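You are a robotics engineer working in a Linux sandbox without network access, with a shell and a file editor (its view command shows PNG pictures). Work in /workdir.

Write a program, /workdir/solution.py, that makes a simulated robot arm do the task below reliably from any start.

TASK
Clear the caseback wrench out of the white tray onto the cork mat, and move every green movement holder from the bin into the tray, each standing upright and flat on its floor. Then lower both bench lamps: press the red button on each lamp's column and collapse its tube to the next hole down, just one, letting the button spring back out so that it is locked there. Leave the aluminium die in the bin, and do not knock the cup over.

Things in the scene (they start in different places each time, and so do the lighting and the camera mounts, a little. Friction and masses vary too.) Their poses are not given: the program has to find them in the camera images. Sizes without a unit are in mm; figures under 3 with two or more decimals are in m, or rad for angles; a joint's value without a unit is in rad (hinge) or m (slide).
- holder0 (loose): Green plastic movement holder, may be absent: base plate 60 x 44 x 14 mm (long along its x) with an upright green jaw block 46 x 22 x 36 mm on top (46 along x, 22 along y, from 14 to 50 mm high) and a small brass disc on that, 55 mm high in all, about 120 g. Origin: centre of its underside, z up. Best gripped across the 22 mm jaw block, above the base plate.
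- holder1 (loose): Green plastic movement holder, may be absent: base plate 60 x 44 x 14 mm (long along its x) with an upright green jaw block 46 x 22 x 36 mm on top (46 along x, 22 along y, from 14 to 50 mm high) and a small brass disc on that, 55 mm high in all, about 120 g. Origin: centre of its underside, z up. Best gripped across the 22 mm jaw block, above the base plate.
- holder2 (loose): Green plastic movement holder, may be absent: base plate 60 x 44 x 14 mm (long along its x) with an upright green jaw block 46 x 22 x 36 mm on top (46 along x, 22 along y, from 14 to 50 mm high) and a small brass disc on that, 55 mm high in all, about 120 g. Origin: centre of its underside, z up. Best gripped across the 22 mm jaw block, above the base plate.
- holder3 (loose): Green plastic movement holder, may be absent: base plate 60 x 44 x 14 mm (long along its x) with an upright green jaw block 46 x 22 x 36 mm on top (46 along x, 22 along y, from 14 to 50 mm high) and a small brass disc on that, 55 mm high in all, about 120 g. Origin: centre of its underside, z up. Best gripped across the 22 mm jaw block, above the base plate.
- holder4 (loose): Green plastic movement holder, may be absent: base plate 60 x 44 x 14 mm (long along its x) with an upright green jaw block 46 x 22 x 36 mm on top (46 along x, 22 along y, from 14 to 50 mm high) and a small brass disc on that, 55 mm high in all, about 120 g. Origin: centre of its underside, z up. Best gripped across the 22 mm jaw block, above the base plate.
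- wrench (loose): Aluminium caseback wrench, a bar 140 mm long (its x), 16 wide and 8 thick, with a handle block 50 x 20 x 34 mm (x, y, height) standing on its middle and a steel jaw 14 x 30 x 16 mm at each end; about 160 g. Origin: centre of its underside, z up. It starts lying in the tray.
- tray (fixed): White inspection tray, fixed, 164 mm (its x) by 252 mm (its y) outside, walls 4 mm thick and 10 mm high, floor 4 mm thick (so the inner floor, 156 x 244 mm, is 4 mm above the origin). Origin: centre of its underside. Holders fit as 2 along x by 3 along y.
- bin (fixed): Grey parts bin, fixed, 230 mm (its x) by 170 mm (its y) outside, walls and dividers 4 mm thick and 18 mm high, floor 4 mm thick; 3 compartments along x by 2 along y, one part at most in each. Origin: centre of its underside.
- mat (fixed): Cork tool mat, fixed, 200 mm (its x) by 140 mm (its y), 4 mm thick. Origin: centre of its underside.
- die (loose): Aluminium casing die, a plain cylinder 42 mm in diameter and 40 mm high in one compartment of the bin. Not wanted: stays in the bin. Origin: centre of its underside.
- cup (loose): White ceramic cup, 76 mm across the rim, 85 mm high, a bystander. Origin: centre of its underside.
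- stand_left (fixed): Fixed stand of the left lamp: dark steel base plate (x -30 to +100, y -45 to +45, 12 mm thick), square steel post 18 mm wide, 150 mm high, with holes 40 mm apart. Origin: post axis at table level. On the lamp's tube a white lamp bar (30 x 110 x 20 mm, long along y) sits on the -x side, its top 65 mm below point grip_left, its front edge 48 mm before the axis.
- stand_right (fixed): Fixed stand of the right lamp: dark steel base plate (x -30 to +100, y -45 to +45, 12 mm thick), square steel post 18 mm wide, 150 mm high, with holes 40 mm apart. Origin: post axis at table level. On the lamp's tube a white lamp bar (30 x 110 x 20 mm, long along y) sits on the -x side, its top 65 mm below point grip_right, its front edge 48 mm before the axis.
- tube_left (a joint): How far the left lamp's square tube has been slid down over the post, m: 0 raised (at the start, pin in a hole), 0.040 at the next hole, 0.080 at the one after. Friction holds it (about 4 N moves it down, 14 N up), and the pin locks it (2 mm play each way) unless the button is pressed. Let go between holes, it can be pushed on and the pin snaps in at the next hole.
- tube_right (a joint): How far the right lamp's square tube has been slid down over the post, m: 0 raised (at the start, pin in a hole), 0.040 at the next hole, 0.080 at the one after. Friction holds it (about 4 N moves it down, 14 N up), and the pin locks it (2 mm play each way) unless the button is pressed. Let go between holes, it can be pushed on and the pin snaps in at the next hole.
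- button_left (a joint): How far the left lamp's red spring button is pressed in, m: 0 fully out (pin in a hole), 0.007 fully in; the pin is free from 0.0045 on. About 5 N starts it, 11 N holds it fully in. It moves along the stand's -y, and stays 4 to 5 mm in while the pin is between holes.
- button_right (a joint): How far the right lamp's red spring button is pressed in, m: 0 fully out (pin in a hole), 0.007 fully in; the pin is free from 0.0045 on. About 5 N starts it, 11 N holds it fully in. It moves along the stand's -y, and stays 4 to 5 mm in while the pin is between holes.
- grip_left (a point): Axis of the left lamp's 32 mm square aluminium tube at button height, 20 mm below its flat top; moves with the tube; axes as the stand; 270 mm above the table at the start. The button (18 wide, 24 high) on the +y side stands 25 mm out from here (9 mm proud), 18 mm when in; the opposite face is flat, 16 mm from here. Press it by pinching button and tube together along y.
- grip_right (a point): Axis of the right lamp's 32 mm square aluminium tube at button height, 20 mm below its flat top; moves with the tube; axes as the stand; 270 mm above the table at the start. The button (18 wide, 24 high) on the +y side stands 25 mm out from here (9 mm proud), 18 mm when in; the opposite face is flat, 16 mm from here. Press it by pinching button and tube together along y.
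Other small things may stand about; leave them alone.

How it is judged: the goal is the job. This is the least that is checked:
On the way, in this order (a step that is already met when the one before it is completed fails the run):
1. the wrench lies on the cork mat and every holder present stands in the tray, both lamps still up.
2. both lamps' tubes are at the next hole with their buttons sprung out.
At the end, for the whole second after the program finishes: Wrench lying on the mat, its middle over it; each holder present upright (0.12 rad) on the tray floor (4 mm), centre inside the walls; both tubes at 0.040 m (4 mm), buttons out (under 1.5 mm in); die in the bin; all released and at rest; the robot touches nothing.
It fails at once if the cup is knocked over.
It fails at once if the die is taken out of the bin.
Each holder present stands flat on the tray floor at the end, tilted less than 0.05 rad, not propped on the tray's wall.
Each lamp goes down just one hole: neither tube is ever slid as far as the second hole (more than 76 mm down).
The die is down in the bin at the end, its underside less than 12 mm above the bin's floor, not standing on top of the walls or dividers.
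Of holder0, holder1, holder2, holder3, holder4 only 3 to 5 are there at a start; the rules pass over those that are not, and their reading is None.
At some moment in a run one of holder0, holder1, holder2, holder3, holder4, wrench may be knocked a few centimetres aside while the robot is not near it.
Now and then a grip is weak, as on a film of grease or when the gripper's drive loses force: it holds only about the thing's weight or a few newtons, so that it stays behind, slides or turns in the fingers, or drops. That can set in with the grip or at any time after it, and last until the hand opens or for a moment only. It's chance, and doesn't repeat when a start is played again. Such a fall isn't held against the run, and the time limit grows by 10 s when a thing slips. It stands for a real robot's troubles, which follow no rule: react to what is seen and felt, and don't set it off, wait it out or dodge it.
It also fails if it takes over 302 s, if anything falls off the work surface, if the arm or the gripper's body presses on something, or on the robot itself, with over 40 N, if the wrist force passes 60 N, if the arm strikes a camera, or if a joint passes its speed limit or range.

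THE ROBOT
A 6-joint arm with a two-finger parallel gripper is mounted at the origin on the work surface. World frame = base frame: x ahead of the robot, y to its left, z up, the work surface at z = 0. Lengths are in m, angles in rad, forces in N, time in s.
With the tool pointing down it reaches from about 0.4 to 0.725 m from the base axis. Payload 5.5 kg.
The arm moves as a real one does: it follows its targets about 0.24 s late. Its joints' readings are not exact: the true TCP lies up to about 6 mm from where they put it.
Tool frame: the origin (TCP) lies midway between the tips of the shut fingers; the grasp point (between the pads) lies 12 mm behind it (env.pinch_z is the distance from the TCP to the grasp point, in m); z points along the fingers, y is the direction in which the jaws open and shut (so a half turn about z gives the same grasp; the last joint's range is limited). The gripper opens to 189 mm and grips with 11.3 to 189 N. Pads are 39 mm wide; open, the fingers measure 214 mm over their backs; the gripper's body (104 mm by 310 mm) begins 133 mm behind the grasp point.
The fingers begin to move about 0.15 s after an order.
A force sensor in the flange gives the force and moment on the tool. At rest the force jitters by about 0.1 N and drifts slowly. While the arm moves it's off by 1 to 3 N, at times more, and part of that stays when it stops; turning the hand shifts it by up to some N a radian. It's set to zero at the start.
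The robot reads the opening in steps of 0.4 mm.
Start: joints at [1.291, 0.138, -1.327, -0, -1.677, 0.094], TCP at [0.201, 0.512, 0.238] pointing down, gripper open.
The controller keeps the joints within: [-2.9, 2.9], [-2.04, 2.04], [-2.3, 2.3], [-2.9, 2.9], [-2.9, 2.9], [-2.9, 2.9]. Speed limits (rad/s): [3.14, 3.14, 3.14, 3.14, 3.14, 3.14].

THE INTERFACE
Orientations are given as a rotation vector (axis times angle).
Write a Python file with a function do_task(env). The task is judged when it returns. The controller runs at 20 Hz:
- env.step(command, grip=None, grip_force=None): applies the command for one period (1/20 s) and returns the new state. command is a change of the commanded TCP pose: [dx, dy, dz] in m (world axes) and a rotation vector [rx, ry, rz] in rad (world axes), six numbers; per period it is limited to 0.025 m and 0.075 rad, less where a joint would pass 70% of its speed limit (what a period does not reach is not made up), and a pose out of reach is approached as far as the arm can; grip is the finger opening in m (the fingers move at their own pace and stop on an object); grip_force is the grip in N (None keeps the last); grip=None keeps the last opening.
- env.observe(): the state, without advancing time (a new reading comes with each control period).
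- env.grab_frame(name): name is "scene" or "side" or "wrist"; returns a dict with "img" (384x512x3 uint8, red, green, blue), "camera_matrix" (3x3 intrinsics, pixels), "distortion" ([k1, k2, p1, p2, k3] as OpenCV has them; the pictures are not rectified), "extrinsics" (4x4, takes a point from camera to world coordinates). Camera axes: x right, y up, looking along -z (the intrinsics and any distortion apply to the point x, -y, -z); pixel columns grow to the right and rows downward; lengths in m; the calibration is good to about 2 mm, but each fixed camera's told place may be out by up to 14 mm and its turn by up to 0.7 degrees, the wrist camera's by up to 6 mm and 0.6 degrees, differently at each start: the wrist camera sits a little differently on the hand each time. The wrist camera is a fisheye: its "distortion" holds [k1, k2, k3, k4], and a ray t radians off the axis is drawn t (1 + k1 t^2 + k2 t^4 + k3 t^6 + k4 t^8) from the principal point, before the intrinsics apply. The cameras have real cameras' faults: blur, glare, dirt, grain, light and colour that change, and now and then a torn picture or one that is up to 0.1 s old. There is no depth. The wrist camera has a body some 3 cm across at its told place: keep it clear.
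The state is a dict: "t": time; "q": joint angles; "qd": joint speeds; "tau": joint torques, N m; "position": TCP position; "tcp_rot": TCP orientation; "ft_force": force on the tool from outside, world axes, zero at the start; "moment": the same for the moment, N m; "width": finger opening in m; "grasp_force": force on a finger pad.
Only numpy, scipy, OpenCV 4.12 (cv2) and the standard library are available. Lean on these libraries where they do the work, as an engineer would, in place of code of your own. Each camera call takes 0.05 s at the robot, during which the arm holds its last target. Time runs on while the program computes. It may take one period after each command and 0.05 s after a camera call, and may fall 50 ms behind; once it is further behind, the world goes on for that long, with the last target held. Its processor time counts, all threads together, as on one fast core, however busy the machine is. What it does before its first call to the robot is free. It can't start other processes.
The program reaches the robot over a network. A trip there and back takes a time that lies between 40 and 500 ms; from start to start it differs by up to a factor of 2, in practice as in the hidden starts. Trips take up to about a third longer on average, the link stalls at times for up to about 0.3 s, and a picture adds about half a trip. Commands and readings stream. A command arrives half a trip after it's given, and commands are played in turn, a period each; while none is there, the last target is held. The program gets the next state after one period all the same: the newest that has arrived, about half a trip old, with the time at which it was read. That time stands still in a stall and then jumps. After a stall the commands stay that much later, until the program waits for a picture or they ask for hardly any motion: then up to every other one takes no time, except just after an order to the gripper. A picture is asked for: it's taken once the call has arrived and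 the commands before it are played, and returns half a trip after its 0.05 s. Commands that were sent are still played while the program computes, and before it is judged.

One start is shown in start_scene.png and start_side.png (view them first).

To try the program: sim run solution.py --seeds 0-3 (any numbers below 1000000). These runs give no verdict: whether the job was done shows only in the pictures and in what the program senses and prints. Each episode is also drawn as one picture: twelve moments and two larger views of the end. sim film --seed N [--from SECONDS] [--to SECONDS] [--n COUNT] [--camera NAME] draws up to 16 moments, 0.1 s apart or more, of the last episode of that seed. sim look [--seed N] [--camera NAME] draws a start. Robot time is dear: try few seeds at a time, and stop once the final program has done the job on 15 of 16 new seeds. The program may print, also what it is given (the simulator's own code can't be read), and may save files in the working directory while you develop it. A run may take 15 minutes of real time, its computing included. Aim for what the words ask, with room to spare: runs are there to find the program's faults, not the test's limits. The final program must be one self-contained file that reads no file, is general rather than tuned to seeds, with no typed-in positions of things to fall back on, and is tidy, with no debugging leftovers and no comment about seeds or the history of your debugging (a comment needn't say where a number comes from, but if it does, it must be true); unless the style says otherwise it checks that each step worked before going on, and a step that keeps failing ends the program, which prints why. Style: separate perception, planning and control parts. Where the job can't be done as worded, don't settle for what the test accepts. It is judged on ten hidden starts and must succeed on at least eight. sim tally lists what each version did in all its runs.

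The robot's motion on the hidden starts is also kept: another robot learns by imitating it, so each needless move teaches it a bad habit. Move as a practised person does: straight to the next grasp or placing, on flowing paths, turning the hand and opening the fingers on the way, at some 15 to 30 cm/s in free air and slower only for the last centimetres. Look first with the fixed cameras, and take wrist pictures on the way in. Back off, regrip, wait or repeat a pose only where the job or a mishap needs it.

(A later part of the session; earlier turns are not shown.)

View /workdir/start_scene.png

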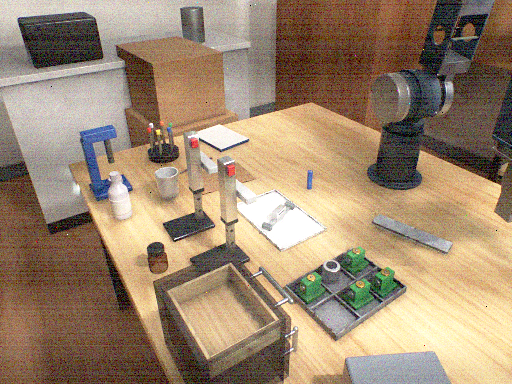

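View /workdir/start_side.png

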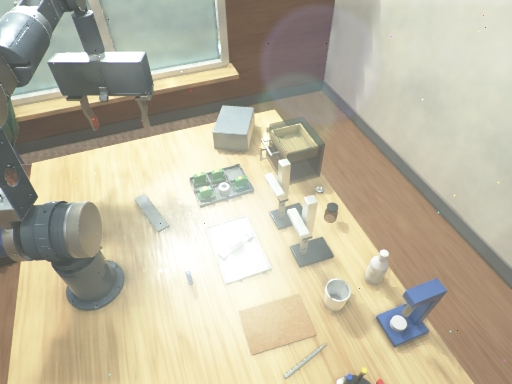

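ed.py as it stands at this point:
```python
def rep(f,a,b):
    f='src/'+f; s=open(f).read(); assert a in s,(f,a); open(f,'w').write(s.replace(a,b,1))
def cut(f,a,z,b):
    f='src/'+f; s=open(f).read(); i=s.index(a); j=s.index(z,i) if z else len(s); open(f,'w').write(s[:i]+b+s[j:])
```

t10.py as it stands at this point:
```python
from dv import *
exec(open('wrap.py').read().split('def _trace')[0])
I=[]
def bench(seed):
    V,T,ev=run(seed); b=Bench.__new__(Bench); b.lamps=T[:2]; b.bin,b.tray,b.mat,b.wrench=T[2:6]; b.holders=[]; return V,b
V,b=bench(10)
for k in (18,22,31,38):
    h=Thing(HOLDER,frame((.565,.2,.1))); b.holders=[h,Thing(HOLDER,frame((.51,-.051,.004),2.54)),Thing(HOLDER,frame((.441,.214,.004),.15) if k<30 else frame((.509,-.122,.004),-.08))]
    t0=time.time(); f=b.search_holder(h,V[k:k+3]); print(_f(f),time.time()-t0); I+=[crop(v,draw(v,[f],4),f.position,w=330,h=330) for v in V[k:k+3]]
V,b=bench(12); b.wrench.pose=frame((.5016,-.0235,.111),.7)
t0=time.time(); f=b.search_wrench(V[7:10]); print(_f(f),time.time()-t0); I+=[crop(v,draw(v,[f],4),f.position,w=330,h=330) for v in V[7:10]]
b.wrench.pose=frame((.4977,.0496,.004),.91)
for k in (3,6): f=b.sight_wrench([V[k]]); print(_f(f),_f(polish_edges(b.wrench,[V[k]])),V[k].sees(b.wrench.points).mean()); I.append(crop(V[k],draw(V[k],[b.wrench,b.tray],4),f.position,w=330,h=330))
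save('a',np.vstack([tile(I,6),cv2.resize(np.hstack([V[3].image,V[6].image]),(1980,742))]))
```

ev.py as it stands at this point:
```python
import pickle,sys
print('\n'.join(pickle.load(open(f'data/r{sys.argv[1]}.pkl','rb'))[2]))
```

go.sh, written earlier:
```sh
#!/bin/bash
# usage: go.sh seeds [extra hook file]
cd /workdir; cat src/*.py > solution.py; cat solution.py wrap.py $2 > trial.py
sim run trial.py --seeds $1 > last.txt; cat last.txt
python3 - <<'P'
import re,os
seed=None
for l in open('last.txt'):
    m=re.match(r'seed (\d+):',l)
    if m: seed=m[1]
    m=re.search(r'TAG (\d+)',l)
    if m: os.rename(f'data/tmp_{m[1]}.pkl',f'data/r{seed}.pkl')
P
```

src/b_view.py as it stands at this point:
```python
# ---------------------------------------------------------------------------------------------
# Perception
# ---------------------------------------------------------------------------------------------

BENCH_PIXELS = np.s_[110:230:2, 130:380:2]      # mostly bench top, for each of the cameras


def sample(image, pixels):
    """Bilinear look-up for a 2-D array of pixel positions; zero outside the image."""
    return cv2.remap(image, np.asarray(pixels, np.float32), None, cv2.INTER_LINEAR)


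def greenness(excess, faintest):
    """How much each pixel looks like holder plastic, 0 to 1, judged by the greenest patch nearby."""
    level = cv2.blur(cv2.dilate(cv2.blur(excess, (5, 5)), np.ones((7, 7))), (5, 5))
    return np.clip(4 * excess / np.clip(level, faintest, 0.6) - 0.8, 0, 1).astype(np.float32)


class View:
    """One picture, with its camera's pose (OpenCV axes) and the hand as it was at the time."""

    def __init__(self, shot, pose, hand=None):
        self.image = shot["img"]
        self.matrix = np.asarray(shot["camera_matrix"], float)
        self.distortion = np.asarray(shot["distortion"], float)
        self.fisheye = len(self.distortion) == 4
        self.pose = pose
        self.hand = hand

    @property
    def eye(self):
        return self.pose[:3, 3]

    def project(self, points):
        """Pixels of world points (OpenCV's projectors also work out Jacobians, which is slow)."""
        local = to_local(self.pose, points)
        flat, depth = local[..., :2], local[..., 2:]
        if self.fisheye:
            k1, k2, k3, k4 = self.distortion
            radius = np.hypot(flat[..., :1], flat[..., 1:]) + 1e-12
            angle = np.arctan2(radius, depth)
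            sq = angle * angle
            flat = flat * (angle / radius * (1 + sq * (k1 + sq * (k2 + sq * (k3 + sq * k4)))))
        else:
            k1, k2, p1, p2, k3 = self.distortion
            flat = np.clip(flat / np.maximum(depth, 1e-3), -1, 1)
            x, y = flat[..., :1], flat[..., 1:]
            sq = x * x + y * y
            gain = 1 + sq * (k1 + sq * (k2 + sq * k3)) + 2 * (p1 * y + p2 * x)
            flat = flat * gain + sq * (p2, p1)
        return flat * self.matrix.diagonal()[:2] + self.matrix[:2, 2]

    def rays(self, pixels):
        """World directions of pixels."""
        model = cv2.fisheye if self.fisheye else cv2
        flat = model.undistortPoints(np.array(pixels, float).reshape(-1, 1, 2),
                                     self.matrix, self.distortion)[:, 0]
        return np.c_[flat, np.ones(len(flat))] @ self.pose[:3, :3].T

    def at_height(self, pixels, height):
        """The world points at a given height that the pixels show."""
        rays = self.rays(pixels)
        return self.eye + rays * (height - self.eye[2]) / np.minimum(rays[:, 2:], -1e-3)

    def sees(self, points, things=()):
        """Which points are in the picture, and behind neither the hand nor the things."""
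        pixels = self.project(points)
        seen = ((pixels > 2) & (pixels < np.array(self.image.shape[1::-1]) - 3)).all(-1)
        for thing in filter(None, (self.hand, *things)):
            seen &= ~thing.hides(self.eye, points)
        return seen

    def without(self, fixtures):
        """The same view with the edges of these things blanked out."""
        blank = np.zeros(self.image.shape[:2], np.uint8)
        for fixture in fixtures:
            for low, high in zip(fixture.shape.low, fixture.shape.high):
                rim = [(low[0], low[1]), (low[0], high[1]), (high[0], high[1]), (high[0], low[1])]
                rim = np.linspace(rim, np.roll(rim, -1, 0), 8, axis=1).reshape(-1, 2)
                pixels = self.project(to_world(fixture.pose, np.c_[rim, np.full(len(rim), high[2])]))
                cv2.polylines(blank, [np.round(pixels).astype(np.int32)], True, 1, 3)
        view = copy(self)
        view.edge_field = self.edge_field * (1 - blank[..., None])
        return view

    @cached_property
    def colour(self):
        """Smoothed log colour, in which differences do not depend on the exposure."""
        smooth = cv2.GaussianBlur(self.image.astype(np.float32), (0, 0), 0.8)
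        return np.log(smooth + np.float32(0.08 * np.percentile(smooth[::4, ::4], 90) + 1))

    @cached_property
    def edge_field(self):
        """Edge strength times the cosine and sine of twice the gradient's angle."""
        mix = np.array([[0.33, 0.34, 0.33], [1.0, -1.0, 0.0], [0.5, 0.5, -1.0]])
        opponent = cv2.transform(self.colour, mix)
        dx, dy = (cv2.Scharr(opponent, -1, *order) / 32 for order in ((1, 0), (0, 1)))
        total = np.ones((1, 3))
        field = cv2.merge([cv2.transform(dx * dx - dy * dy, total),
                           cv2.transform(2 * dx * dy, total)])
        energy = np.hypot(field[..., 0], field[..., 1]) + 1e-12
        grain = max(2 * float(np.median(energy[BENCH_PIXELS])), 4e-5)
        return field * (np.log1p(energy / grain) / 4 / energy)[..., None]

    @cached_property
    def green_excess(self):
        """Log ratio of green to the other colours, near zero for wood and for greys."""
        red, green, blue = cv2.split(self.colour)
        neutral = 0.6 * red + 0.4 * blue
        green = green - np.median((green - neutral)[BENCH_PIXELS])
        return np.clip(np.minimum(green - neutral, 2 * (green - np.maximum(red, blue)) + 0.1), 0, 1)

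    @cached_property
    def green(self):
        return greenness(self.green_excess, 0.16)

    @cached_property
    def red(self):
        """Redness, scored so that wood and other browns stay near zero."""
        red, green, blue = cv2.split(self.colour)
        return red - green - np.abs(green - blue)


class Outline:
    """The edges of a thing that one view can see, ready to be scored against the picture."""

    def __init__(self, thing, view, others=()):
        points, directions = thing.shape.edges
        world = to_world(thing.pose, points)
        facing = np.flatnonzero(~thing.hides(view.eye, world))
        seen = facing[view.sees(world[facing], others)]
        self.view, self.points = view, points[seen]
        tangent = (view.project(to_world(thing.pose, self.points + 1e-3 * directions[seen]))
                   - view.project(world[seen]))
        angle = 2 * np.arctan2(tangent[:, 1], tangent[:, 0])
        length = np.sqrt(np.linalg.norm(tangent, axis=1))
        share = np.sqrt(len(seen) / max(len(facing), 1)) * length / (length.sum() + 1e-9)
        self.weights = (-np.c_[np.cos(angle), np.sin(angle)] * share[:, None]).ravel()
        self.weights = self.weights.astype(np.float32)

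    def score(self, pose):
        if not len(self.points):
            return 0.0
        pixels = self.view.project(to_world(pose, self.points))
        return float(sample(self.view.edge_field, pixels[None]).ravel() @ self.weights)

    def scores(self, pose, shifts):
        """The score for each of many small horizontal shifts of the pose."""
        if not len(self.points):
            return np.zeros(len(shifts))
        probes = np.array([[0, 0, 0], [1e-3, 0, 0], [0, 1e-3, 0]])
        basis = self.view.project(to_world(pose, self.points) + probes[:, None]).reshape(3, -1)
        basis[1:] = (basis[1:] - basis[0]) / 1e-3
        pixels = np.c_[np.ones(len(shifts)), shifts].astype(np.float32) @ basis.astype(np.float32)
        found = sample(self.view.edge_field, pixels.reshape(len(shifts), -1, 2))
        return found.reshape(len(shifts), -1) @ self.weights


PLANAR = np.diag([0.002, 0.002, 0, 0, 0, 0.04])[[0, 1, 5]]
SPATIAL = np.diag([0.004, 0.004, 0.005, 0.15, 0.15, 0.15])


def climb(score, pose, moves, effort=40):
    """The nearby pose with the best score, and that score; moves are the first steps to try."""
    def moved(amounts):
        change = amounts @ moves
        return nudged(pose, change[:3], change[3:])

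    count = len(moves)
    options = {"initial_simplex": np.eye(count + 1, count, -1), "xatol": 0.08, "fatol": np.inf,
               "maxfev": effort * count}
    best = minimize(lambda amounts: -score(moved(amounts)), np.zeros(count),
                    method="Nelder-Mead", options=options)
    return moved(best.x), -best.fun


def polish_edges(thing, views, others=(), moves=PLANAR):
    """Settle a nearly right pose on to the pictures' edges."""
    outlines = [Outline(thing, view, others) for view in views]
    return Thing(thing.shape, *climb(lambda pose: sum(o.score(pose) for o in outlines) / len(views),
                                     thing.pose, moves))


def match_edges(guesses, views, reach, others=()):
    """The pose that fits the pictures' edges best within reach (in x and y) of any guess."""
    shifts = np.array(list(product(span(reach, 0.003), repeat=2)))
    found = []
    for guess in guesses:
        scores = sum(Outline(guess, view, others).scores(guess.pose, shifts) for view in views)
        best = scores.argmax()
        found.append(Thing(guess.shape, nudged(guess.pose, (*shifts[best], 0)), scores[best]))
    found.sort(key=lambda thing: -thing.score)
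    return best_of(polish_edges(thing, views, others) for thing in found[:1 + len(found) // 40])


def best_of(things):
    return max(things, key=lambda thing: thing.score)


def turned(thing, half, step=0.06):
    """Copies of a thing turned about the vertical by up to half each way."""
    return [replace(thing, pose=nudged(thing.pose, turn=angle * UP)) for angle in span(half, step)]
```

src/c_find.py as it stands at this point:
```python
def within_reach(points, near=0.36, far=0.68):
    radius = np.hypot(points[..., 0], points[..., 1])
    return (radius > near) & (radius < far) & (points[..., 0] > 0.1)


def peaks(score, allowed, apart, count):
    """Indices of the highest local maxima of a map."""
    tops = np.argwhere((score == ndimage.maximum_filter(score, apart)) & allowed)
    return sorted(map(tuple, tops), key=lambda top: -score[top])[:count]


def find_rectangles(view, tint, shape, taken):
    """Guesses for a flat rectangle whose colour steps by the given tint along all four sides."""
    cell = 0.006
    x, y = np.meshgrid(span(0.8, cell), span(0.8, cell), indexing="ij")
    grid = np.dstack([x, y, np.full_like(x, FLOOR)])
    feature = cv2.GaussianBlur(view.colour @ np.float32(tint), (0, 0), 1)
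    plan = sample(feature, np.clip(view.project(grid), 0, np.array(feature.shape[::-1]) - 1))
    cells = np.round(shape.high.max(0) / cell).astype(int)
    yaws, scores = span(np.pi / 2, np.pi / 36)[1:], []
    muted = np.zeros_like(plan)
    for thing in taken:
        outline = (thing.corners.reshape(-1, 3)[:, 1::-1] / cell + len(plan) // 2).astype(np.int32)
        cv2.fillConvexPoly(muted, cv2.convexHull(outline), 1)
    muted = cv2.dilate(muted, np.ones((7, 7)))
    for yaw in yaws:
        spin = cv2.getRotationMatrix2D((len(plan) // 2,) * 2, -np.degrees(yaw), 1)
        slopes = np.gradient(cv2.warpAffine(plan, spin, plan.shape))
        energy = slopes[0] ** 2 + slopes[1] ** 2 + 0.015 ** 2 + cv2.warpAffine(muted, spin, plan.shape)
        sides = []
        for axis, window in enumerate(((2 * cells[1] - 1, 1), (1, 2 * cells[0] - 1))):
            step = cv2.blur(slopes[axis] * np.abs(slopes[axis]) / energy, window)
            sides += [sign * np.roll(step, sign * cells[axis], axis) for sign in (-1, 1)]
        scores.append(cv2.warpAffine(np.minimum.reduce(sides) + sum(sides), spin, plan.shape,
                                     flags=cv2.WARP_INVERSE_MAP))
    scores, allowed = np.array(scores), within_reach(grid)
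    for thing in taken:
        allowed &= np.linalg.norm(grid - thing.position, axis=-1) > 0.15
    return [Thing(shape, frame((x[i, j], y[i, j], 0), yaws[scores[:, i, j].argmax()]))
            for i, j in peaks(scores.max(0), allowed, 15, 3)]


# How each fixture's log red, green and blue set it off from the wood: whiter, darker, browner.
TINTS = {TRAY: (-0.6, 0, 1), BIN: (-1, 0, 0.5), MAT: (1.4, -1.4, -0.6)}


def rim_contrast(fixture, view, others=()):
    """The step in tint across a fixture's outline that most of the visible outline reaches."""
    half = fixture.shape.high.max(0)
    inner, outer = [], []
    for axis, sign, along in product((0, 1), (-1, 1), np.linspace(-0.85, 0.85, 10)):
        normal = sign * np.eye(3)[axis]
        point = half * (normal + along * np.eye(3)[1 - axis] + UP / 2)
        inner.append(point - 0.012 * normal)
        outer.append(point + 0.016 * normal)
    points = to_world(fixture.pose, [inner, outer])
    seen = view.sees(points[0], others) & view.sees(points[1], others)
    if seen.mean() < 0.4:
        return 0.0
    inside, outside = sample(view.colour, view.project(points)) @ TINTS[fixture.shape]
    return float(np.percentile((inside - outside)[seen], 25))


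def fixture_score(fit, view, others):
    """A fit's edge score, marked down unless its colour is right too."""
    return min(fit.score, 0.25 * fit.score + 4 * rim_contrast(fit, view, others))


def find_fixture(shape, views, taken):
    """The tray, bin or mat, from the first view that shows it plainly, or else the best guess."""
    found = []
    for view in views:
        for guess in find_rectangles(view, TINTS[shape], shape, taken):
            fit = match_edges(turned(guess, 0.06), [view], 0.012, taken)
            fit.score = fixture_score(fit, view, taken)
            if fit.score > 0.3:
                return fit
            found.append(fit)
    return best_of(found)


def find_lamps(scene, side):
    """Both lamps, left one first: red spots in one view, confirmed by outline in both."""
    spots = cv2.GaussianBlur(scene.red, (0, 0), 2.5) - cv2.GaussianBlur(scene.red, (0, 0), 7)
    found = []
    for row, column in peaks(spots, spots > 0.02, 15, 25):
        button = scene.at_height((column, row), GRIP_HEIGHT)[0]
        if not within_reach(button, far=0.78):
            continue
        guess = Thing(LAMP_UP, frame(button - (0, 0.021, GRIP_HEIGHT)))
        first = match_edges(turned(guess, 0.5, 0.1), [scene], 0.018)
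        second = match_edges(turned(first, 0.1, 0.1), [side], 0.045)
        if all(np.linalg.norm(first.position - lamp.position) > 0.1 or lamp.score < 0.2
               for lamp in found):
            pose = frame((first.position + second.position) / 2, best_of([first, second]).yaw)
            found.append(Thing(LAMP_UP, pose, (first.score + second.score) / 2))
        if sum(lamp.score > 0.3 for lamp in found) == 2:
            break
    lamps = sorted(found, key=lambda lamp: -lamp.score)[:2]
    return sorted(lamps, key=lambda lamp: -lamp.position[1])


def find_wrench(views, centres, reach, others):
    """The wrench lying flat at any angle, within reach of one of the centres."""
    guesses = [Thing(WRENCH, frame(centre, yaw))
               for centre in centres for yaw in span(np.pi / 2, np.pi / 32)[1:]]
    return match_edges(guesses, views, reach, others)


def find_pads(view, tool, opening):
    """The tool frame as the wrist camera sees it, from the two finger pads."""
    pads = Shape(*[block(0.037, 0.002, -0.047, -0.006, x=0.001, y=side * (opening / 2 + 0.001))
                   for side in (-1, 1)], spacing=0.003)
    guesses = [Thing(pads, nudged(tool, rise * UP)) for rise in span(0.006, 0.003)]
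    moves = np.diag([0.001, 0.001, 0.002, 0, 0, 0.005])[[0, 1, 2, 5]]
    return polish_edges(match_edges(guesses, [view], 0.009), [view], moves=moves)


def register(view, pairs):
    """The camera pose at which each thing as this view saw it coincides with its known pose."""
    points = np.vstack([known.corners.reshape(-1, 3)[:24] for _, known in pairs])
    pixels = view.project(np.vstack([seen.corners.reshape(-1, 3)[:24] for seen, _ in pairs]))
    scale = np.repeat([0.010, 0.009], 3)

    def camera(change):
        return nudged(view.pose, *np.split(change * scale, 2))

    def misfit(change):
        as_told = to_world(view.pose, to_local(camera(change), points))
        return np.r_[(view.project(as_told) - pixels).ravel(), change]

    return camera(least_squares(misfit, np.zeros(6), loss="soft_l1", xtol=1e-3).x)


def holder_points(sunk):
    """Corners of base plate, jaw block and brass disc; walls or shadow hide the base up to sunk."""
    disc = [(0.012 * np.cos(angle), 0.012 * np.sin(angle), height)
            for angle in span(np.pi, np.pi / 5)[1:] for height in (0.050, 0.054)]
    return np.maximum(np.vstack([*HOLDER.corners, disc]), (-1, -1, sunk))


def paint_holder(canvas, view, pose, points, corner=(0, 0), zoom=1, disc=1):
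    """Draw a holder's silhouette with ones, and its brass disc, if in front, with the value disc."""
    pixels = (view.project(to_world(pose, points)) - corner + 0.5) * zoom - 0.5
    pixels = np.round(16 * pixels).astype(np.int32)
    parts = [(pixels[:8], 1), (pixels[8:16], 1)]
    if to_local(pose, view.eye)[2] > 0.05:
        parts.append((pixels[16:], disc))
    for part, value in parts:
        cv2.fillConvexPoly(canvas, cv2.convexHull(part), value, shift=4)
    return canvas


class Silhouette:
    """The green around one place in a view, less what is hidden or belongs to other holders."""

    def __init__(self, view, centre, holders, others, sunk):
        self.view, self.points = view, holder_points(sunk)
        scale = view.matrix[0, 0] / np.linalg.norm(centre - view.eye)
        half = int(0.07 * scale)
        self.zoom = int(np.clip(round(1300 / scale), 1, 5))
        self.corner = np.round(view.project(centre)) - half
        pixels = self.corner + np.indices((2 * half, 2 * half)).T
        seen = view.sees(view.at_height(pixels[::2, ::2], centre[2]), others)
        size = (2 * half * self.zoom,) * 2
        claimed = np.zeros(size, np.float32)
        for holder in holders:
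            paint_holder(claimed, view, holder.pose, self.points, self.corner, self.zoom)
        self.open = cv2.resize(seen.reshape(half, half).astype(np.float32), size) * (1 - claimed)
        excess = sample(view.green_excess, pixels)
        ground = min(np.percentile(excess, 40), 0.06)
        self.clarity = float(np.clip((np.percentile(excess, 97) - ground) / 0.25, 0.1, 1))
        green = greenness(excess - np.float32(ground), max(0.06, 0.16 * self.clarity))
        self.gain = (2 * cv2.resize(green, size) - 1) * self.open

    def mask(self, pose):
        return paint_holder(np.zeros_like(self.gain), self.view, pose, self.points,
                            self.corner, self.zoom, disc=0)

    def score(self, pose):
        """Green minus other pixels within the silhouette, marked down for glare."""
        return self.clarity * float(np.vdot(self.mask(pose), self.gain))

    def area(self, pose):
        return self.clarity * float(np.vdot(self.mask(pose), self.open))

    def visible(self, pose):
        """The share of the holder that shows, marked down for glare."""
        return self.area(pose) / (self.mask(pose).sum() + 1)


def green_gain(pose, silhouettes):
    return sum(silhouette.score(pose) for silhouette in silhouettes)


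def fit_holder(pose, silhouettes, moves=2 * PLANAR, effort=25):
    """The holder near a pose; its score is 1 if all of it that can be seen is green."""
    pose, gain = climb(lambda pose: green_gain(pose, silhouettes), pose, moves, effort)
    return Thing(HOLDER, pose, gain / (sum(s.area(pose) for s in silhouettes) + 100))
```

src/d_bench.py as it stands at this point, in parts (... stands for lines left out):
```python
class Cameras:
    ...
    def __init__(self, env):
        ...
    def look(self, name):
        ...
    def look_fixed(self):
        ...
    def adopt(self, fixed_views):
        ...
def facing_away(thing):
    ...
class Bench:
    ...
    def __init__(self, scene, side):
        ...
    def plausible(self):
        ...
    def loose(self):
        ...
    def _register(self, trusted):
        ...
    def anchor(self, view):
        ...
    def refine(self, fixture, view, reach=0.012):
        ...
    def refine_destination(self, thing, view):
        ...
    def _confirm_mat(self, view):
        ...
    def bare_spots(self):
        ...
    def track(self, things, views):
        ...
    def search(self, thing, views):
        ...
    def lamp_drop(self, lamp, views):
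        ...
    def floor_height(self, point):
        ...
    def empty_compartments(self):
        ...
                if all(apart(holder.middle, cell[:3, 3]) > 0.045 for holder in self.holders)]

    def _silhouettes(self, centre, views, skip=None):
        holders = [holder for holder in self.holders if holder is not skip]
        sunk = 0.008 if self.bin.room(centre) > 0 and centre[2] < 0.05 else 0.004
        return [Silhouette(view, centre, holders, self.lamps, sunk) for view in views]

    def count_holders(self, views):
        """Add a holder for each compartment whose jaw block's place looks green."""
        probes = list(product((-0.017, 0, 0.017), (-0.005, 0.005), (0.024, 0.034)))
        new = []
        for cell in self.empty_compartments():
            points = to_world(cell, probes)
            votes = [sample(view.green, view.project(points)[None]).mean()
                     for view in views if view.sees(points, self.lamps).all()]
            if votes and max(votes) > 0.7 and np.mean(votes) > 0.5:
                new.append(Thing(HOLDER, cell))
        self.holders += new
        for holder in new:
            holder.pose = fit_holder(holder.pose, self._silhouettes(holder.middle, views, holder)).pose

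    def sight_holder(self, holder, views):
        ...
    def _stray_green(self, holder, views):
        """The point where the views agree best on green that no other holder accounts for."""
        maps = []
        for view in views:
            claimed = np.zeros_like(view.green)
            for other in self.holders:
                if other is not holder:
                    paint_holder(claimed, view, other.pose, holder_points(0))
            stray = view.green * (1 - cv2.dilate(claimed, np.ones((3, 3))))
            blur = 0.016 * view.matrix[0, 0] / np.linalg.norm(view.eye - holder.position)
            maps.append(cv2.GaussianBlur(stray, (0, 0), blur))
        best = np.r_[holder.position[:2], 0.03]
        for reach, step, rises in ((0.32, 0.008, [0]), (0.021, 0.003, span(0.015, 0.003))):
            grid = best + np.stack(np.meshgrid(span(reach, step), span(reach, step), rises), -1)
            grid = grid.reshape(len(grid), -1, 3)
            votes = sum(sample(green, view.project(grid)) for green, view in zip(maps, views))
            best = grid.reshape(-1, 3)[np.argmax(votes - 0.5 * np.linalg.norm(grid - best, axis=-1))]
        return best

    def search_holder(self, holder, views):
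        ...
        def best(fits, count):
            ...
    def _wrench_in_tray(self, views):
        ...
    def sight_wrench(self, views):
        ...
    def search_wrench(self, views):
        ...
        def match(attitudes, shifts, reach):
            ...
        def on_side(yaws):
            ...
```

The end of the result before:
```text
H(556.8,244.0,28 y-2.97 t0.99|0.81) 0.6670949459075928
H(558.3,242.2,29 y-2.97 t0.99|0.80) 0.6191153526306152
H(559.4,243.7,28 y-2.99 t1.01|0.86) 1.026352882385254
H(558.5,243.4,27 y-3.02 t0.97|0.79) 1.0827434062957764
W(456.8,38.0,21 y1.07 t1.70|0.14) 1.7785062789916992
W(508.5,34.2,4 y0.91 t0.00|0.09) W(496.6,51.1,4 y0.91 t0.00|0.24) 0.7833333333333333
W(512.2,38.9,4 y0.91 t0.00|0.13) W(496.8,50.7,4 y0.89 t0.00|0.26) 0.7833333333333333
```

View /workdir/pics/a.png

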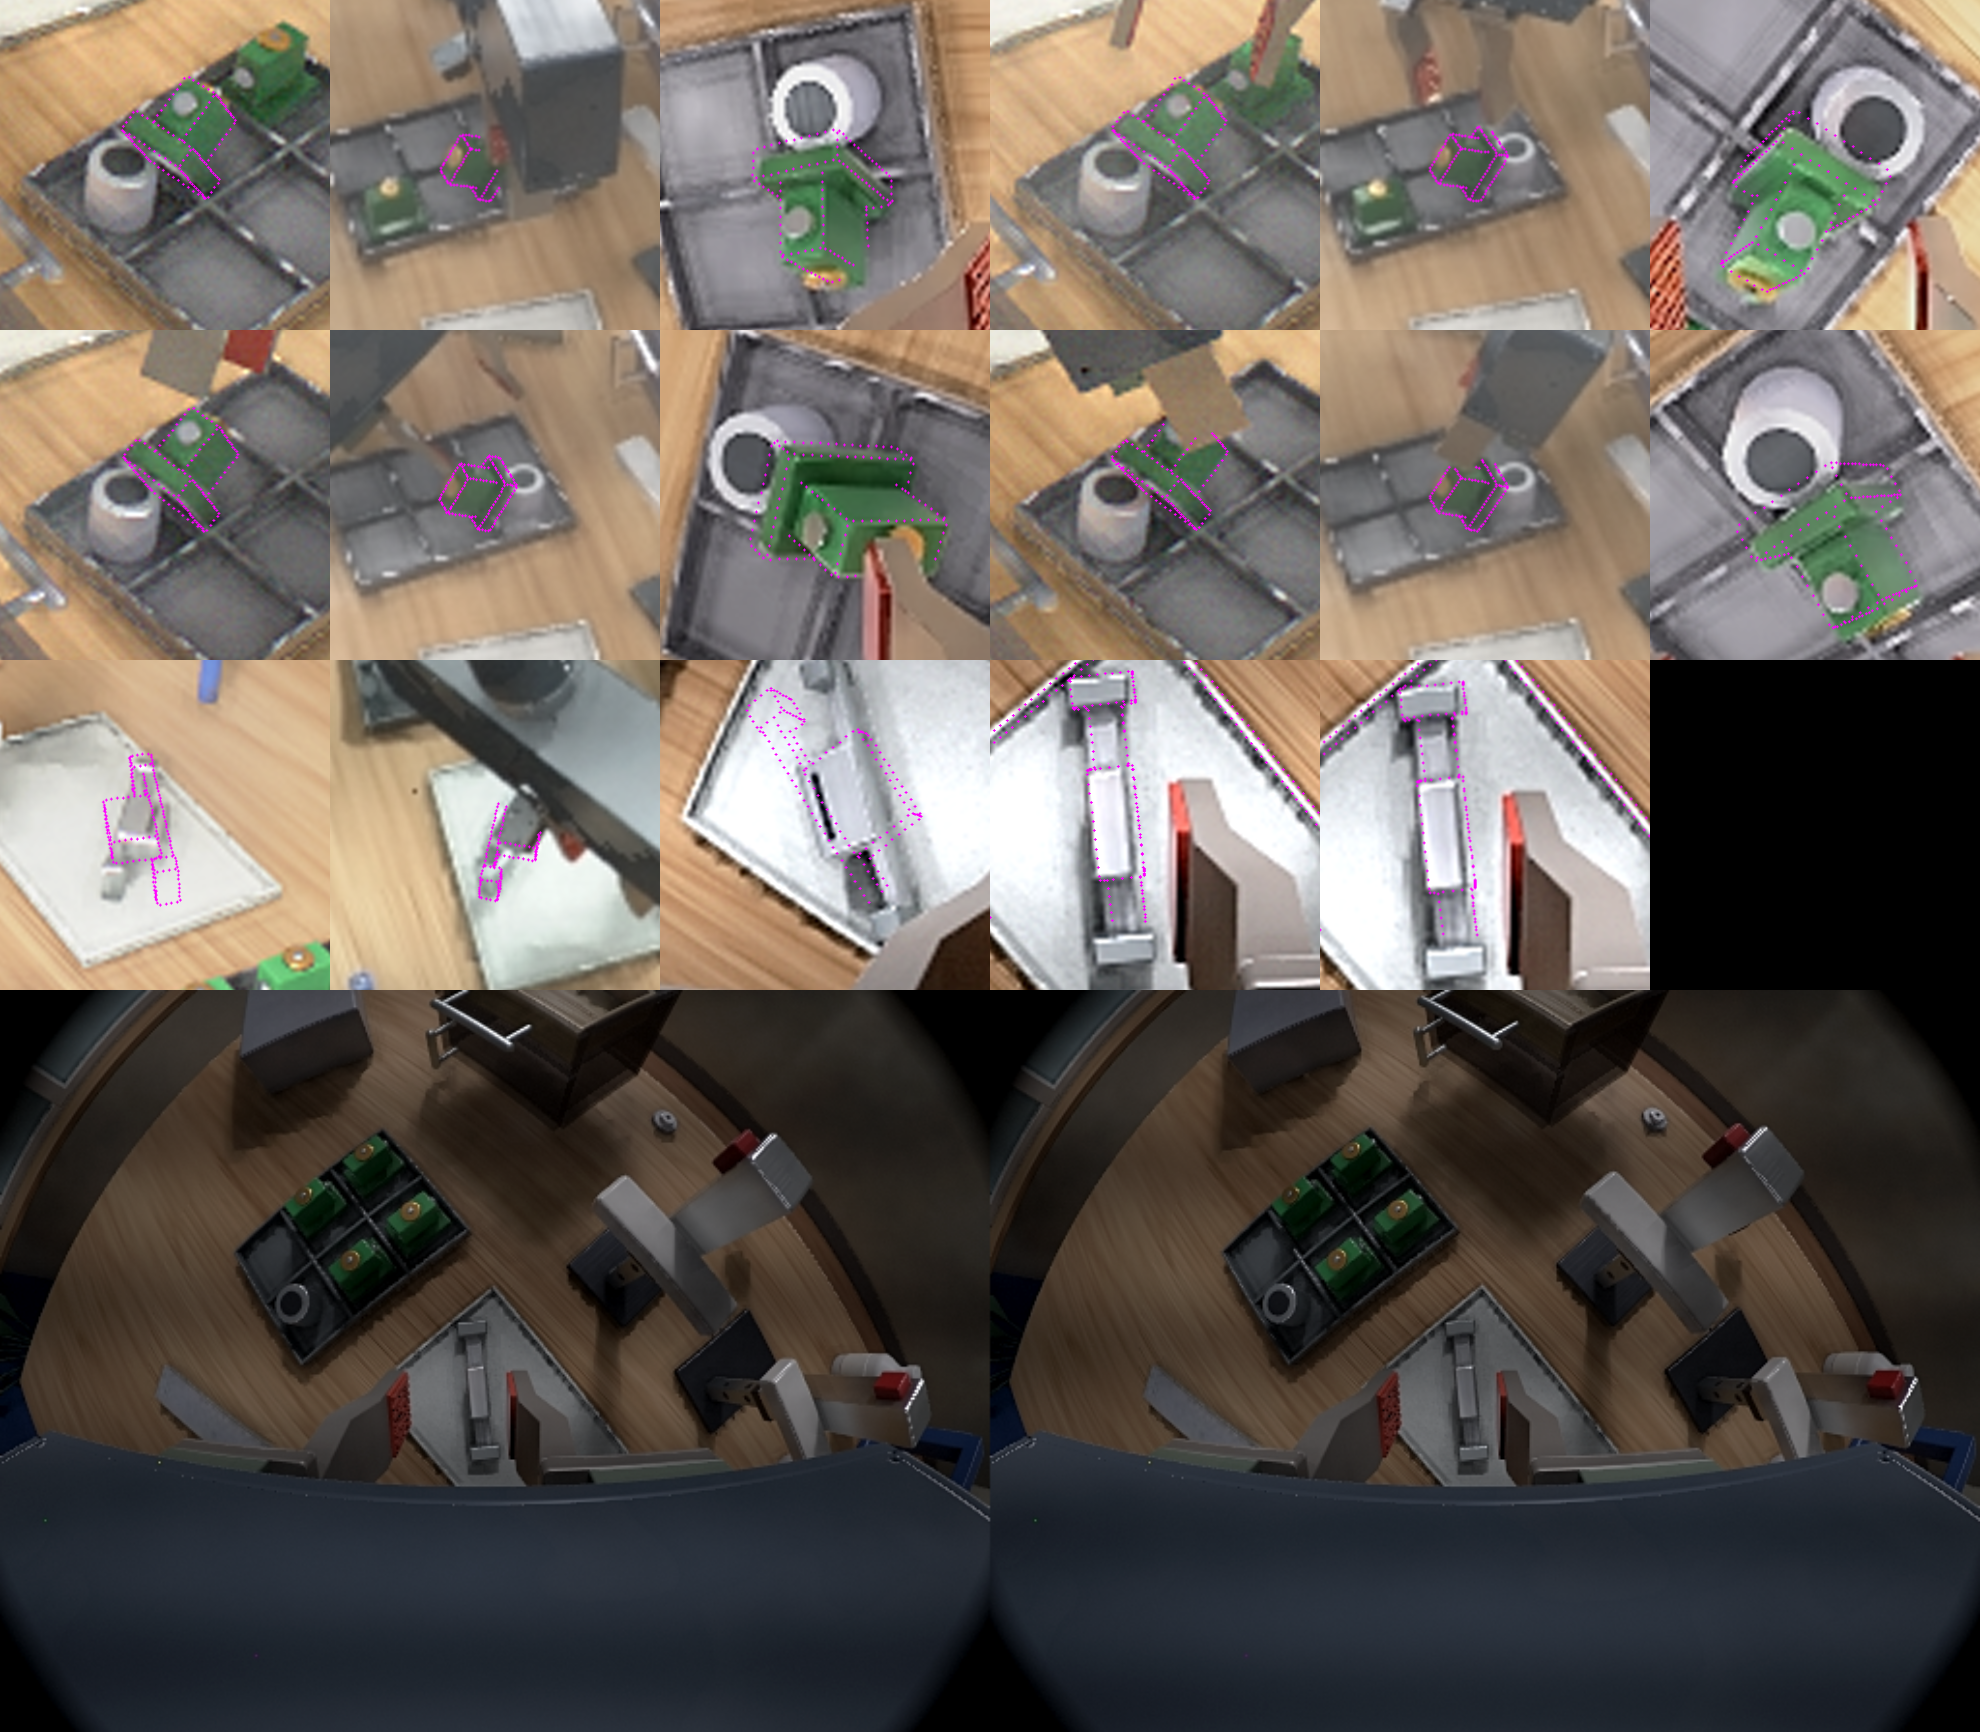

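```bash
cd /workdir; python3 - <<'E'
from ed import *
rep('b_view.py',"        return field * (np.log1p(energy / grain) / 4 / energy)[..., None]\n",'''        field *= (np.log1p(energy / grain) / 4 / energy)[..., None]
        if self.hand:
            rows, columns = energy.shape
            pixels = 4 * np.indices((columns // 4, rows // 4)).T + 1.5
            covered = self.hand.hides(self.eye, self.eye + 3 * self.rays(pixels))
            field[cv2.resize(np.float32(covered).reshape(pixels.shape[:2]), (columns, rows)) > 0.1] = 0
        return field
''')
rep('b_view.py',"twice the gradient's angle.","twice its angle; blank on the hand.")
cut('c_find.py',"def holder_points","    pixels = np.round(16",'''DISC = [(0.012 * np.cos(angle), 0.012 * np.sin(angle), height)
        for angle in span(np.pi, np.pi / 5)[1:] for height in (0.050, 0.054)]
HOLDER_POINTS = np.vstack([*HOLDER.corners, DISC])


def paint_holder(canvas, view, pose, corner=(0, 0), zoom=1, disc=1, lowest=0.0):
    """Draw a holder's silhouette above a height with ones, and its brass disc with the value disc."""
    points = to_world(pose, HOLDER_POINTS)
    points[:, 2] = np.clip(lowest, points[:, 2], points[:, 2] + 0.008)
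    pixels = (view.project(points) - corner + 0.5) * zoom - 0.5
''')
rep('c_find.py',"others, sunk):\n        self.view, self.points = view, holder_points(sunk)","others, lowest):\n        self.view, self.lowest = view, lowest")
rep('c_find.py',"holder.pose, self.points, self.corner","holder.pose, self.corner")
rep('c_find.py',"self.view, pose, self.points,\n                            self.corner, self.zoom, disc=0)","self.view, pose, self.corner, self.zoom,\n                            disc=0, lowest=self.lowest)")
rep('d_bench.py',", holder_points(0))",")")
cut('d_bench.py',"        sunk = 0.008","    def count_holders",'''        # The bin's walls, or shadow, hide the foot of a holder.
        lowest = self.floor_height(centre) + (0.008 if self.bin.room(centre) > 0 else 0.004)
        return [Silhouette(view, centre, holders, self.lamps, lowest) for view in views]

''')
E
cat >> t10.py <<'E'
for r in (-1.7,1.7,-1.57,1.57):
  for vs in (V[7:10],V[7:8],V[9:10]):
    print(r,_f(match_edges([Thing(WRENCH,resting(WRENCH,frame(yaw=y,roll=r),np.array([.47,.03,0]),.004)) for y in np.arange(.4,1.2,.05)],vs,.03)))
E
python3 t10.py
```

```text
H(554.3,242.7,28 y-2.96 t0.95|0.73) 0.7266123294830322
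H(555.2,241.4,30 y-2.93 t1.01|0.72) 0.7077755928039551
H(556.8,243.5,28 y-2.97 t0.98|0.81) 0.7029361724853516
H(556.7,242.2,31 y-3.06 t1.05|0.73) 0.7690732479095459
W(485.0,18.4,21 y0.77 t1.70|0.13) 1.408048152923584
W(496.5,51.3,4 y0.91 t0.00|0.23) W(496.4,51.2,4 y0.91 t0.00|0.24) 0.7833333333333333
W(496.4,50.9,4 y0.90 t0.00|0.26) W(496.4,50.9,4 y0.90 t0.00|0.26) 0.7833333333333333
-1.7 W(484.8,18.1,21 y0.77 t1.70|0.12)
-1.7 W(483.9,17.1,21 y0.77 t1.70|0.18)
-1.7 W(485.7,19.3,21 y0.76 t1.70|0.19)
1.7 W(452.7,40.3,21 y0.85 t1.70|0.11)
1.7 W(485.6,77.2,21 y0.85 t1.70|0.11)
1.7 W(459.7,49.4,21 y0.70 t1.70|0.17)
-1.57 W(484.6,18.8,19 y0.76 t1.57|0.13)
-1.57 W(483.3,16.4,19 y0.76 t1.57|0.17)
-1.57 W(484.4,19.2,19 y0.74 t1.57|0.19)
1.57 W(460.6,51.1,19 y0.77 t1.57|0.11)
1.57 W(484.0,15.3,19 y0.77 t1.57|0.14)
1.57 W(462.1,42.4,19 y0.74 t1.57|0.17)
```

```bash
cd /workdir; python3 - <<'E'
from ed import *
rep('c_find.py',"HOLDER_POINTS = np.vstack([*HOLDER.corners, DISC])","HOLDER_POINTS = np.vstack([*(HOLDER.corners * (0.97, 0.96, 0.99)), DISC])      # edges look rounded")
E
cat > hook_lamp.py <<'E'
Planner.to_move=lambda s:[]
_short=[0.02,0.006,0.004]
_sl=Arm.slide
Arm.slide=lambda s,d:_sl(s,d-(_short.pop(0) if _short else 0))
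E
./go.sh 13 hook_lamp.py; python3 ev.py 13 | grep -vE "sight|route"| cut -c1-150;  cp data/r13.pkl data/rL.pkl
./go.sh 10,12 hook_drop.py; for i in 10 12; do echo == $i; python3 ev.py $i | grep -E "HOOK|search|halt|=> False|(placing|transfer).*None|Job.pick" | cut -c1-210; done
```

```text
seed 13: ran (35.36 s, 1.24 s of it while the program computed)
  peaks (forces smoothed over 0.04 s; joint_speed as a share of its limit): {'wrist_N': 33.29, 'joint_speed': 0.33}
  printed:
    DONE
    TAG 10685185 holders 3 picks 0 searches 0 halts 1
seed 13 drawn, picture: /workdir/pics/film_47_13.png
1 run
start [L(669.2,45.8,0 y-0.07 t0.00|0.53) L(675.4,-180.8,0 y-0.02 t0.00|0.62) B(477.1,312.1,0 y-0.15 t0.00|0.54) T(497.5,-6.3,0 y-0.06 t0.00|0.68) M(51
1.56 f2 Planner.transfer [W(498.4,29.4,4 y0.58 t0.00|0.27) ] => ax1 [0.498, 0.029, 0.02, 0.583, 0.0, 0.0]->[0.514, -0.3, 0.02, 0.099, 0.0, 0.0]  cpu0.
4.58 f3 Bench.anchor [] => True  cpu0.14
6.03 f4 Bench.refine [L(680.2,43.8,0 y-0.05 t0.00|0.53) ] => True [L(680.2,43.9,0 y-0.05 t0.00|0.53) ] cpu0.01
7.95 f4 Arm.approach [[ ] 0.0060] => True  cpu0.03
8.47 f4 Arm.grasp [20.0000] => 0.0339  cpu0.01
10.33 f4 Arm.slide [0.0200] => True  cpu0.05
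10.88 f4 Arm.button_is_out [] => False  cpu0.01
12.80 f6 Bench.lamp_drop [L(680.2,43.9,0 y-0.05 t0.00|0.53) [ ]] => 0.0210  cpu0.08
12.85 f6 Bench.lamp_drop [L(686.5,-189.1,0 y0.03 t0.00|0.62) [ ]] => 0.0000  cpu0.02
12.90 f6 Job.lower_lamp [L(680.2,43.8,0 y-0.05 t0.00|0.53) ] => None  cpu0.36
14.06 f7 Bench.refine [L(680.2,43.9,0 y-0.05 t0.00|0.53) ] => True [L(678.5,43.9,0 y-0.05 t0.00|0.53) ] cpu0.05
15.21 f7 Arm.approach [[ ] 0.0060] => True  cpu0.03
15.79 f7 Arm.grasp [20.0000] => 0.0339  cpu0.01
17.41 f7 Arm.slide [0.0130] => True  cpu0.04
17.95 f7 Arm.button_is_out [] => False  cpu0.01
19.98 f9 Bench.lamp_drop [L(678.5,43.9,0 y-0.05 t0.00|0.53) [ ]] => 0.0350  cpu0.10
20.04 f9 Bench.lamp_drop [L(686.5,-189.1,0 y0.03 t0.00|0.62) [ ]] => 0.0000  cpu0.02
20.04 f9 Job.lower_lamp [L(680.2,43.9,0 y-0.05 t0.00|0.53) None] => None  cpu0.43
20.93 f10 Bench.refine [L(678.5,43.9,0 y-0.05 t0.00|0.53) ] => True [L(678.1,43.5,0 y-0.06 t0.00|0.53) ] cpu0.04
22.50 f10 Arm.approach [[ ] 0.0020] => True  cpu0.03
24.70 f10 Arm.halt [] => None  cpu0.00
25.69 f10 Arm.approach [[] 0.0010] => False  cpu0.07
25.69 f10 Arm.press_down [0.0270] => True  cpu0.07
25.95 f10 Job.lower_lamp [L(678.5,43.9,0 y-0.05 t0.00|0.53) None] => None  cpu0.18
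27.83 f11 Bench.refine [L(686.5,-189.1,0 y0.03 t0.00|0.62) ] => True [L(683.7,-183.5,0 y-0.01 t0.00|0.62) ] cpu0.05
28.96 f11 Arm.approach [[ ] 0.0060] => True  cpu0.02
29.50 f11 Arm.grasp [20.0000] => 0.0339  cpu0.01
31.39 f11 Arm.slide [0.0360] => True  cpu0.05
31.96 f11 Arm.button_is_out [] => True  cpu0.01
32.31 f11 Job.lower_lamp [L(686.5,-189.1,0 y0.03 t0.00|0.62) None] => None  cpu0.21
33.87 f13 Bench.lamp_drop [L(678.1,43.5,0 y-0.06 t0.00|0.53) [ ]] => 0.0440  cpu0.09
33.93 f13 Bench.lamp_drop [L(683.7,-183.5,0 y-0.01 t0.00|0.62) [ ]] => 0.0350  cpu0.03
end [L(678.1,43.5,0 y-0.06 t0.00|0.53) L(683.7,-183.5,0 y-0.01 t0.00|0.62) B(487.8,308.8,0 y-0.15 t0.00|0.54) T(510.2,-7.2,0 y-0.06 t0.00|0.68) M(525.
seed 10: ran (125.56 s, 7.96 s of it while the program computed)
  peaks (forces smoothed over 0.04 s; joint_speed as a share of its limit): {'wrist_N': 52.71, 'joint_speed': 0.49}
  printed:
    DONE
    TAG 10512338 holders 3 picks 12 searches 11 halts 1
seed 12: ran (35.91 s, 10.76 s of it while the program computed)
  peaks (forces smoothed over 0.04 s; joint_speed as a share of its limit): {'wrist_N': 8.24, 'joint_speed': 0.28}
  printed:
    Stopped: finding a safe way to move the wrench has failed 9 times
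    TAG 10532283 holders 4 picks 1 searches 9 halts 0
seed 10 drawn, picture: /workdir/pics/film_49_10.png
seed 12 drawn, picture: /workdir/pics/film_49_12.png
2 run
== 10
6.62 f3 Job.pick [W(513.5,-5.1,4 y1.05 t0.00|0.30) ax0 [0.515, -0.006, 0.028, -0.523, -0.16, 0.0]->[0.497, -0.3, 0.028, 1.514, -0.16, 0.0]] => True  cpu0.08
7.36 HOOK drop
9.63 f6 Bench.search [W(506.8,-93.4,116 y1.63 t0.01|0.30) [  ]] => None [W(510.7,-71.7,4 y1.39 t0.00|0.24) [  ]] cpu0.30
12.96 f7 Job.pick [W(510.7,-71.7,4 y1.39 t0.00|0.24) ax0 [0.511, -0.072, 0.024, -0.184, 0.0, 0.0]->[0.497, -0.301, 0.024, -1.627, 0.0, 0.0]] => True  cpu0.05
21.79 f9 Job.pick [H(511.2,229.2,4 y0.11 t0.00|0.00) ax1 [0.511, 0.229, 0.031, 0.11, 0.0, 0.0]->[0.509, -0.122, 0.031, -0.088, 0.0, 0.0]] => True  cpu0.05
22.43 HOOK drop
24.56 f12 Bench.search [H(513.3,131.1,113 y0.06 t0.00|0.00) [  ]] => None [H(511.5,115.2,23 y0.01 t1.62|0.77) [  ]] cpu1.10
29.98 f13 Job.pick [H(508.9,115.6,23 y-0.02 t1.62|0.77) ax2 [0.508, 0.108, 0.04, -0.014, 0.0, 0.045]->[0.372, -0.086, 0.041, -0.234, 0.047, 0.28]] => True  cpu0.13
36.74 f16 Bench.search [H(375.4,-74.9,26 y-0.25 t1.85|0.77) [  ]] => None [H(375.9,-76.2,19 y-0.27 t1.78|0.85) [  ]] cpu0.70
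40.23 f20 Bench.search [H(440.8,219.1,4 y0.06 t0.00|0.00) [  ]] => None [H(442.7,214.2,4 y0.16 t0.00|0.77) [  ]] cpu0.90
40.74 f20 Bench.search [H(375.9,-76.2,19 y-0.27 t1.78|0.85) [  ]] => None [H(373.4,-80.4,11 y-0.22 t1.66|0.82) [  ]] cpu0.76
45.56 f20 Arm.halt [] => None  cpu0.00
46.58 f20 Arm.approach [[] 0.0030] => False  cpu0.09
48.92 f23 Bench.search [H(373.4,-80.4,11 y-0.22 t1.66|0.82) [  ]] => None [H(372.8,-76.2,16 y-0.25 t1.72|0.80) [  ]] cpu0.97
48.92 f23 Job.pick [H(373.4,-80.4,11 y-0.22 t1.66|0.82) ax2 [0.373, -0.089, 0.024, -0.226, 0.08, 0.094]->[0.373, -0.085, 0.037, -0.251, -0.015, 0.279]] => False  cpu1.22
55.12 f24 Job.pick [H(372.8,-76.2,16 y-0.25 t1.72|0.80) ax0 [0.369, -0.088, 0.017, 1.322, -0.45, 0.0]->[0.387, 0.092, 0.022, 1.482, 0.768, -0.0]] => True  cpu0.14
55.91 HOOK drop
58.20 f27 Bench.search [H(373.7,2.8,136 y-0.18 t1.18|0.80) [  ]] => None [H(357.3,-46.5,32 y-0.27 t2.87|0.80) [  ]] cpu1.09
61.11 f31 Bench.search [H(357.3,-46.5,32 y-0.27 t2.87|0.80) [  ]] => None [H(359.5,-38.7,12 y-0.24 t1.54|0.75) [  ]] cpu1.09
64.89 f31 Job.pick [H(359.5,-38.7,12 y-0.24 t1.54|0.75) ax0 [0.356, -0.052, 0.018, 1.315, -0.149, 0.091]->[0.371, -0.085, 0.026, 1.482, 0.893, 0.0]] => True  cpu0.14
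71.97 f34 Bench.search [H(371.5,-84.0,11 y-0.09 t0.50|0.75) [  ]] => None [H(373.5,-64.3,0 y0.00 t0.00|0.76) [  ]] cpu1.27
75.61 f35 Job.pick [H(373.0,-62.8,0 y-0.01 t0.00|0.76) ax1 [0.373, -0.063, 0.027, -0.014, 0.0, 0.0]->[0.509, -0.122, 0.031, -0.088, 0.0, 0.0]] => True  cpu0.06
76.21 HOOK drop
78.25 f38 Bench.search [H(430.3,-85.0,114 y-0.04 t0.00|0.76) [  ]] => None [H(389.7,-76.2,0 y-0.41 t0.00|0.66) [  ]] cpu1.00
81.29 f39 Job.pick [H(387.0,-75.1,0 y-0.35 t0.00|0.66) ax1 [0.387, -0.075, 0.027, -0.349, 0.0, 0.0]->[0.509, -0.122, 0.031, -0.088, 0.0, 0.0]] => True  cpu0.07
88.67 f41 Job.pick [H(576.2,316.6,4 y0.06 t0.00|0.00) ax1 [0.576, 0.317, 0.031, 0.059, 0.0, 0.0]->[0.511, -0.049, 0.031, -0.08, 0.0, 0.0]] => True  cpu0.07
89.08 HOOK drop
90.89 f44 Bench.search [H(572.6,274.5,90 y0.04 t0.01|0.00) [  ]] => None [H(576.5,304.2,4 y0.05 t0.00|0.88) [  ]] cpu0.24
92.35 f45 Planner.transfer [H(575.6,301.5,4 y0.08 t0.00|0.88) ] => None  cpu0.13
92.41 f45 Planner.transfer [H(575.6,301.5,4 y0.08 t0.00|0.88) ] => None  cpu0.11
95.49 f46 Job.pick [H(440.5,214.3,4 y0.12 t0.00|0.77) ax1 [0.441, 0.214, 0.031, 0.123, 0.0, 0.0]->[0.511, -0.049, 0.031, -0.08, 0.0, 0.0]] => True  cpu0.05
104.77 f48 Job.pick [H(575.5,301.5,4 y0.09 t0.00|0.88) ax0 [0.576, 0.297, 0.032, -1.478, -0.4, 0.0]->[0.558, 0.034, 0.032, -0.081, -0.4, 0.0]] => True  cpu0.10
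== 12
7.21 f3 Job.pick [W(497.6,49.7,4 y0.91 t0.00|0.25) ax1 [0.499, 0.052, 0.02, 0.913, -0.24, 0.0]->[0.522, -0.302, 0.02, 0.008, -0.24, 0.0]] => True  cpu0.06
8.07 HOOK drop
11.07 f6 Bench.search [W(507.4,-90.4,130 y0.55 t0.01|0.25) [  ]] => None [W(630.3,-3.6,17 y1.12 t1.70|0.16) [  ]] cpu1.59
11.07 f6 Planner.transfer [W(630.3,-3.6,17 y1.12 t1.70|0.16) ] => None  cpu0.02
15.18 f9 Bench.search [W(630.3,-3.6,17 y1.12 t1.70|0.16) [  ]] => None [W(632.1,10.0,17 y1.30 t1.70|0.21) [  ]] cpu2.30
15.18 f9 Planner.transfer [W(632.1,10.0,17 y1.30 t1.70|0.21) ] => None  cpu0.02
17.98 f12 Bench.search [W(632.1,10.0,17 y1.30 t1.70|0.21) [  ]] => None [W(694.0,-20.0,17 y-0.02 t1.70|0.24) [  ]] cpu1.38
17.98 f12 Planner.transfer [W(694.0,-20.0,17 y-0.02 t1.70|0.24) ] => None  cpu0.03
19.94 f15 Bench.search [W(694.0,-20.0,17 y-0.02 t1.70|0.24) [  ]] => None [W(732.8,-106.6,0 y-0.06 t0.00|0.21) [  ]] cpu0.37
19.94 f15 Planner.transfer [W(732.8,-106.6,0 y-0.06 t0.00|0.21) ] => None  cpu0.03
23.73 f18 Bench.search [W(732.8,-106.6,0 y-0.06 t0.00|0.21) [  ]] => None [W(661.0,-119.0,0 y1.45 t0.00|0.21) [  ]] cpu2.15
23.73 f18 Planner.transfer [W(661.0,-119.0,0 y1.45 t0.00|0.21) ] => None  cpu0.05
26.27 f21 Bench.search [W(661.0,-119.0,0 y1.45 t0.00|0.21) [  ]] => None [W(646.8,-144.4,-10 y1.27 t1.23|0.31) [  ]] cpu1.53
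26.27 f21 Planner.transfer [W(646.8,-144.4,-10 y1.27 t1.23|0.31) ] => None  cpu0.02
29.08 f24 Bench.search [W(646.8,-144.4,-10 y1.27 t1.23|0.31) [  ]] => None [W(705.7,-190.0,2 y-0.10 t1.72|0.37) [  ]] cpu2.03
29.08 f24 Planner.transfer [W(705.7,-190.0,2 y-0.10 t1.72|0.37) ] => None  cpu0.02
31.66 f27 Bench.search [W(705.7,-190.0,2 y-0.10 t1.72|0.37) [  ]] => None [W(637.6,-157.7,17 y1.32 t1.70|0.24) [  ]] cpu1.61
31.66 f27 Planner.transfer [W(637.6,-157.7,17 y1.32 t1.70|0.24) ] => None  cpu0.02
34.55 f30 Bench.search [W(637.6,-157.7,17 y1.32 t1.70|0.24) [  ]] => None [W(705.2,-190.3,3 y-0.12 t1.91|0.38) [  ]] cpu2.24
34.55 f30 Planner.transfer [W(705.2,-190.3,3 y-0.12 t1.91|0.38) ] => None  cpu0.02
```

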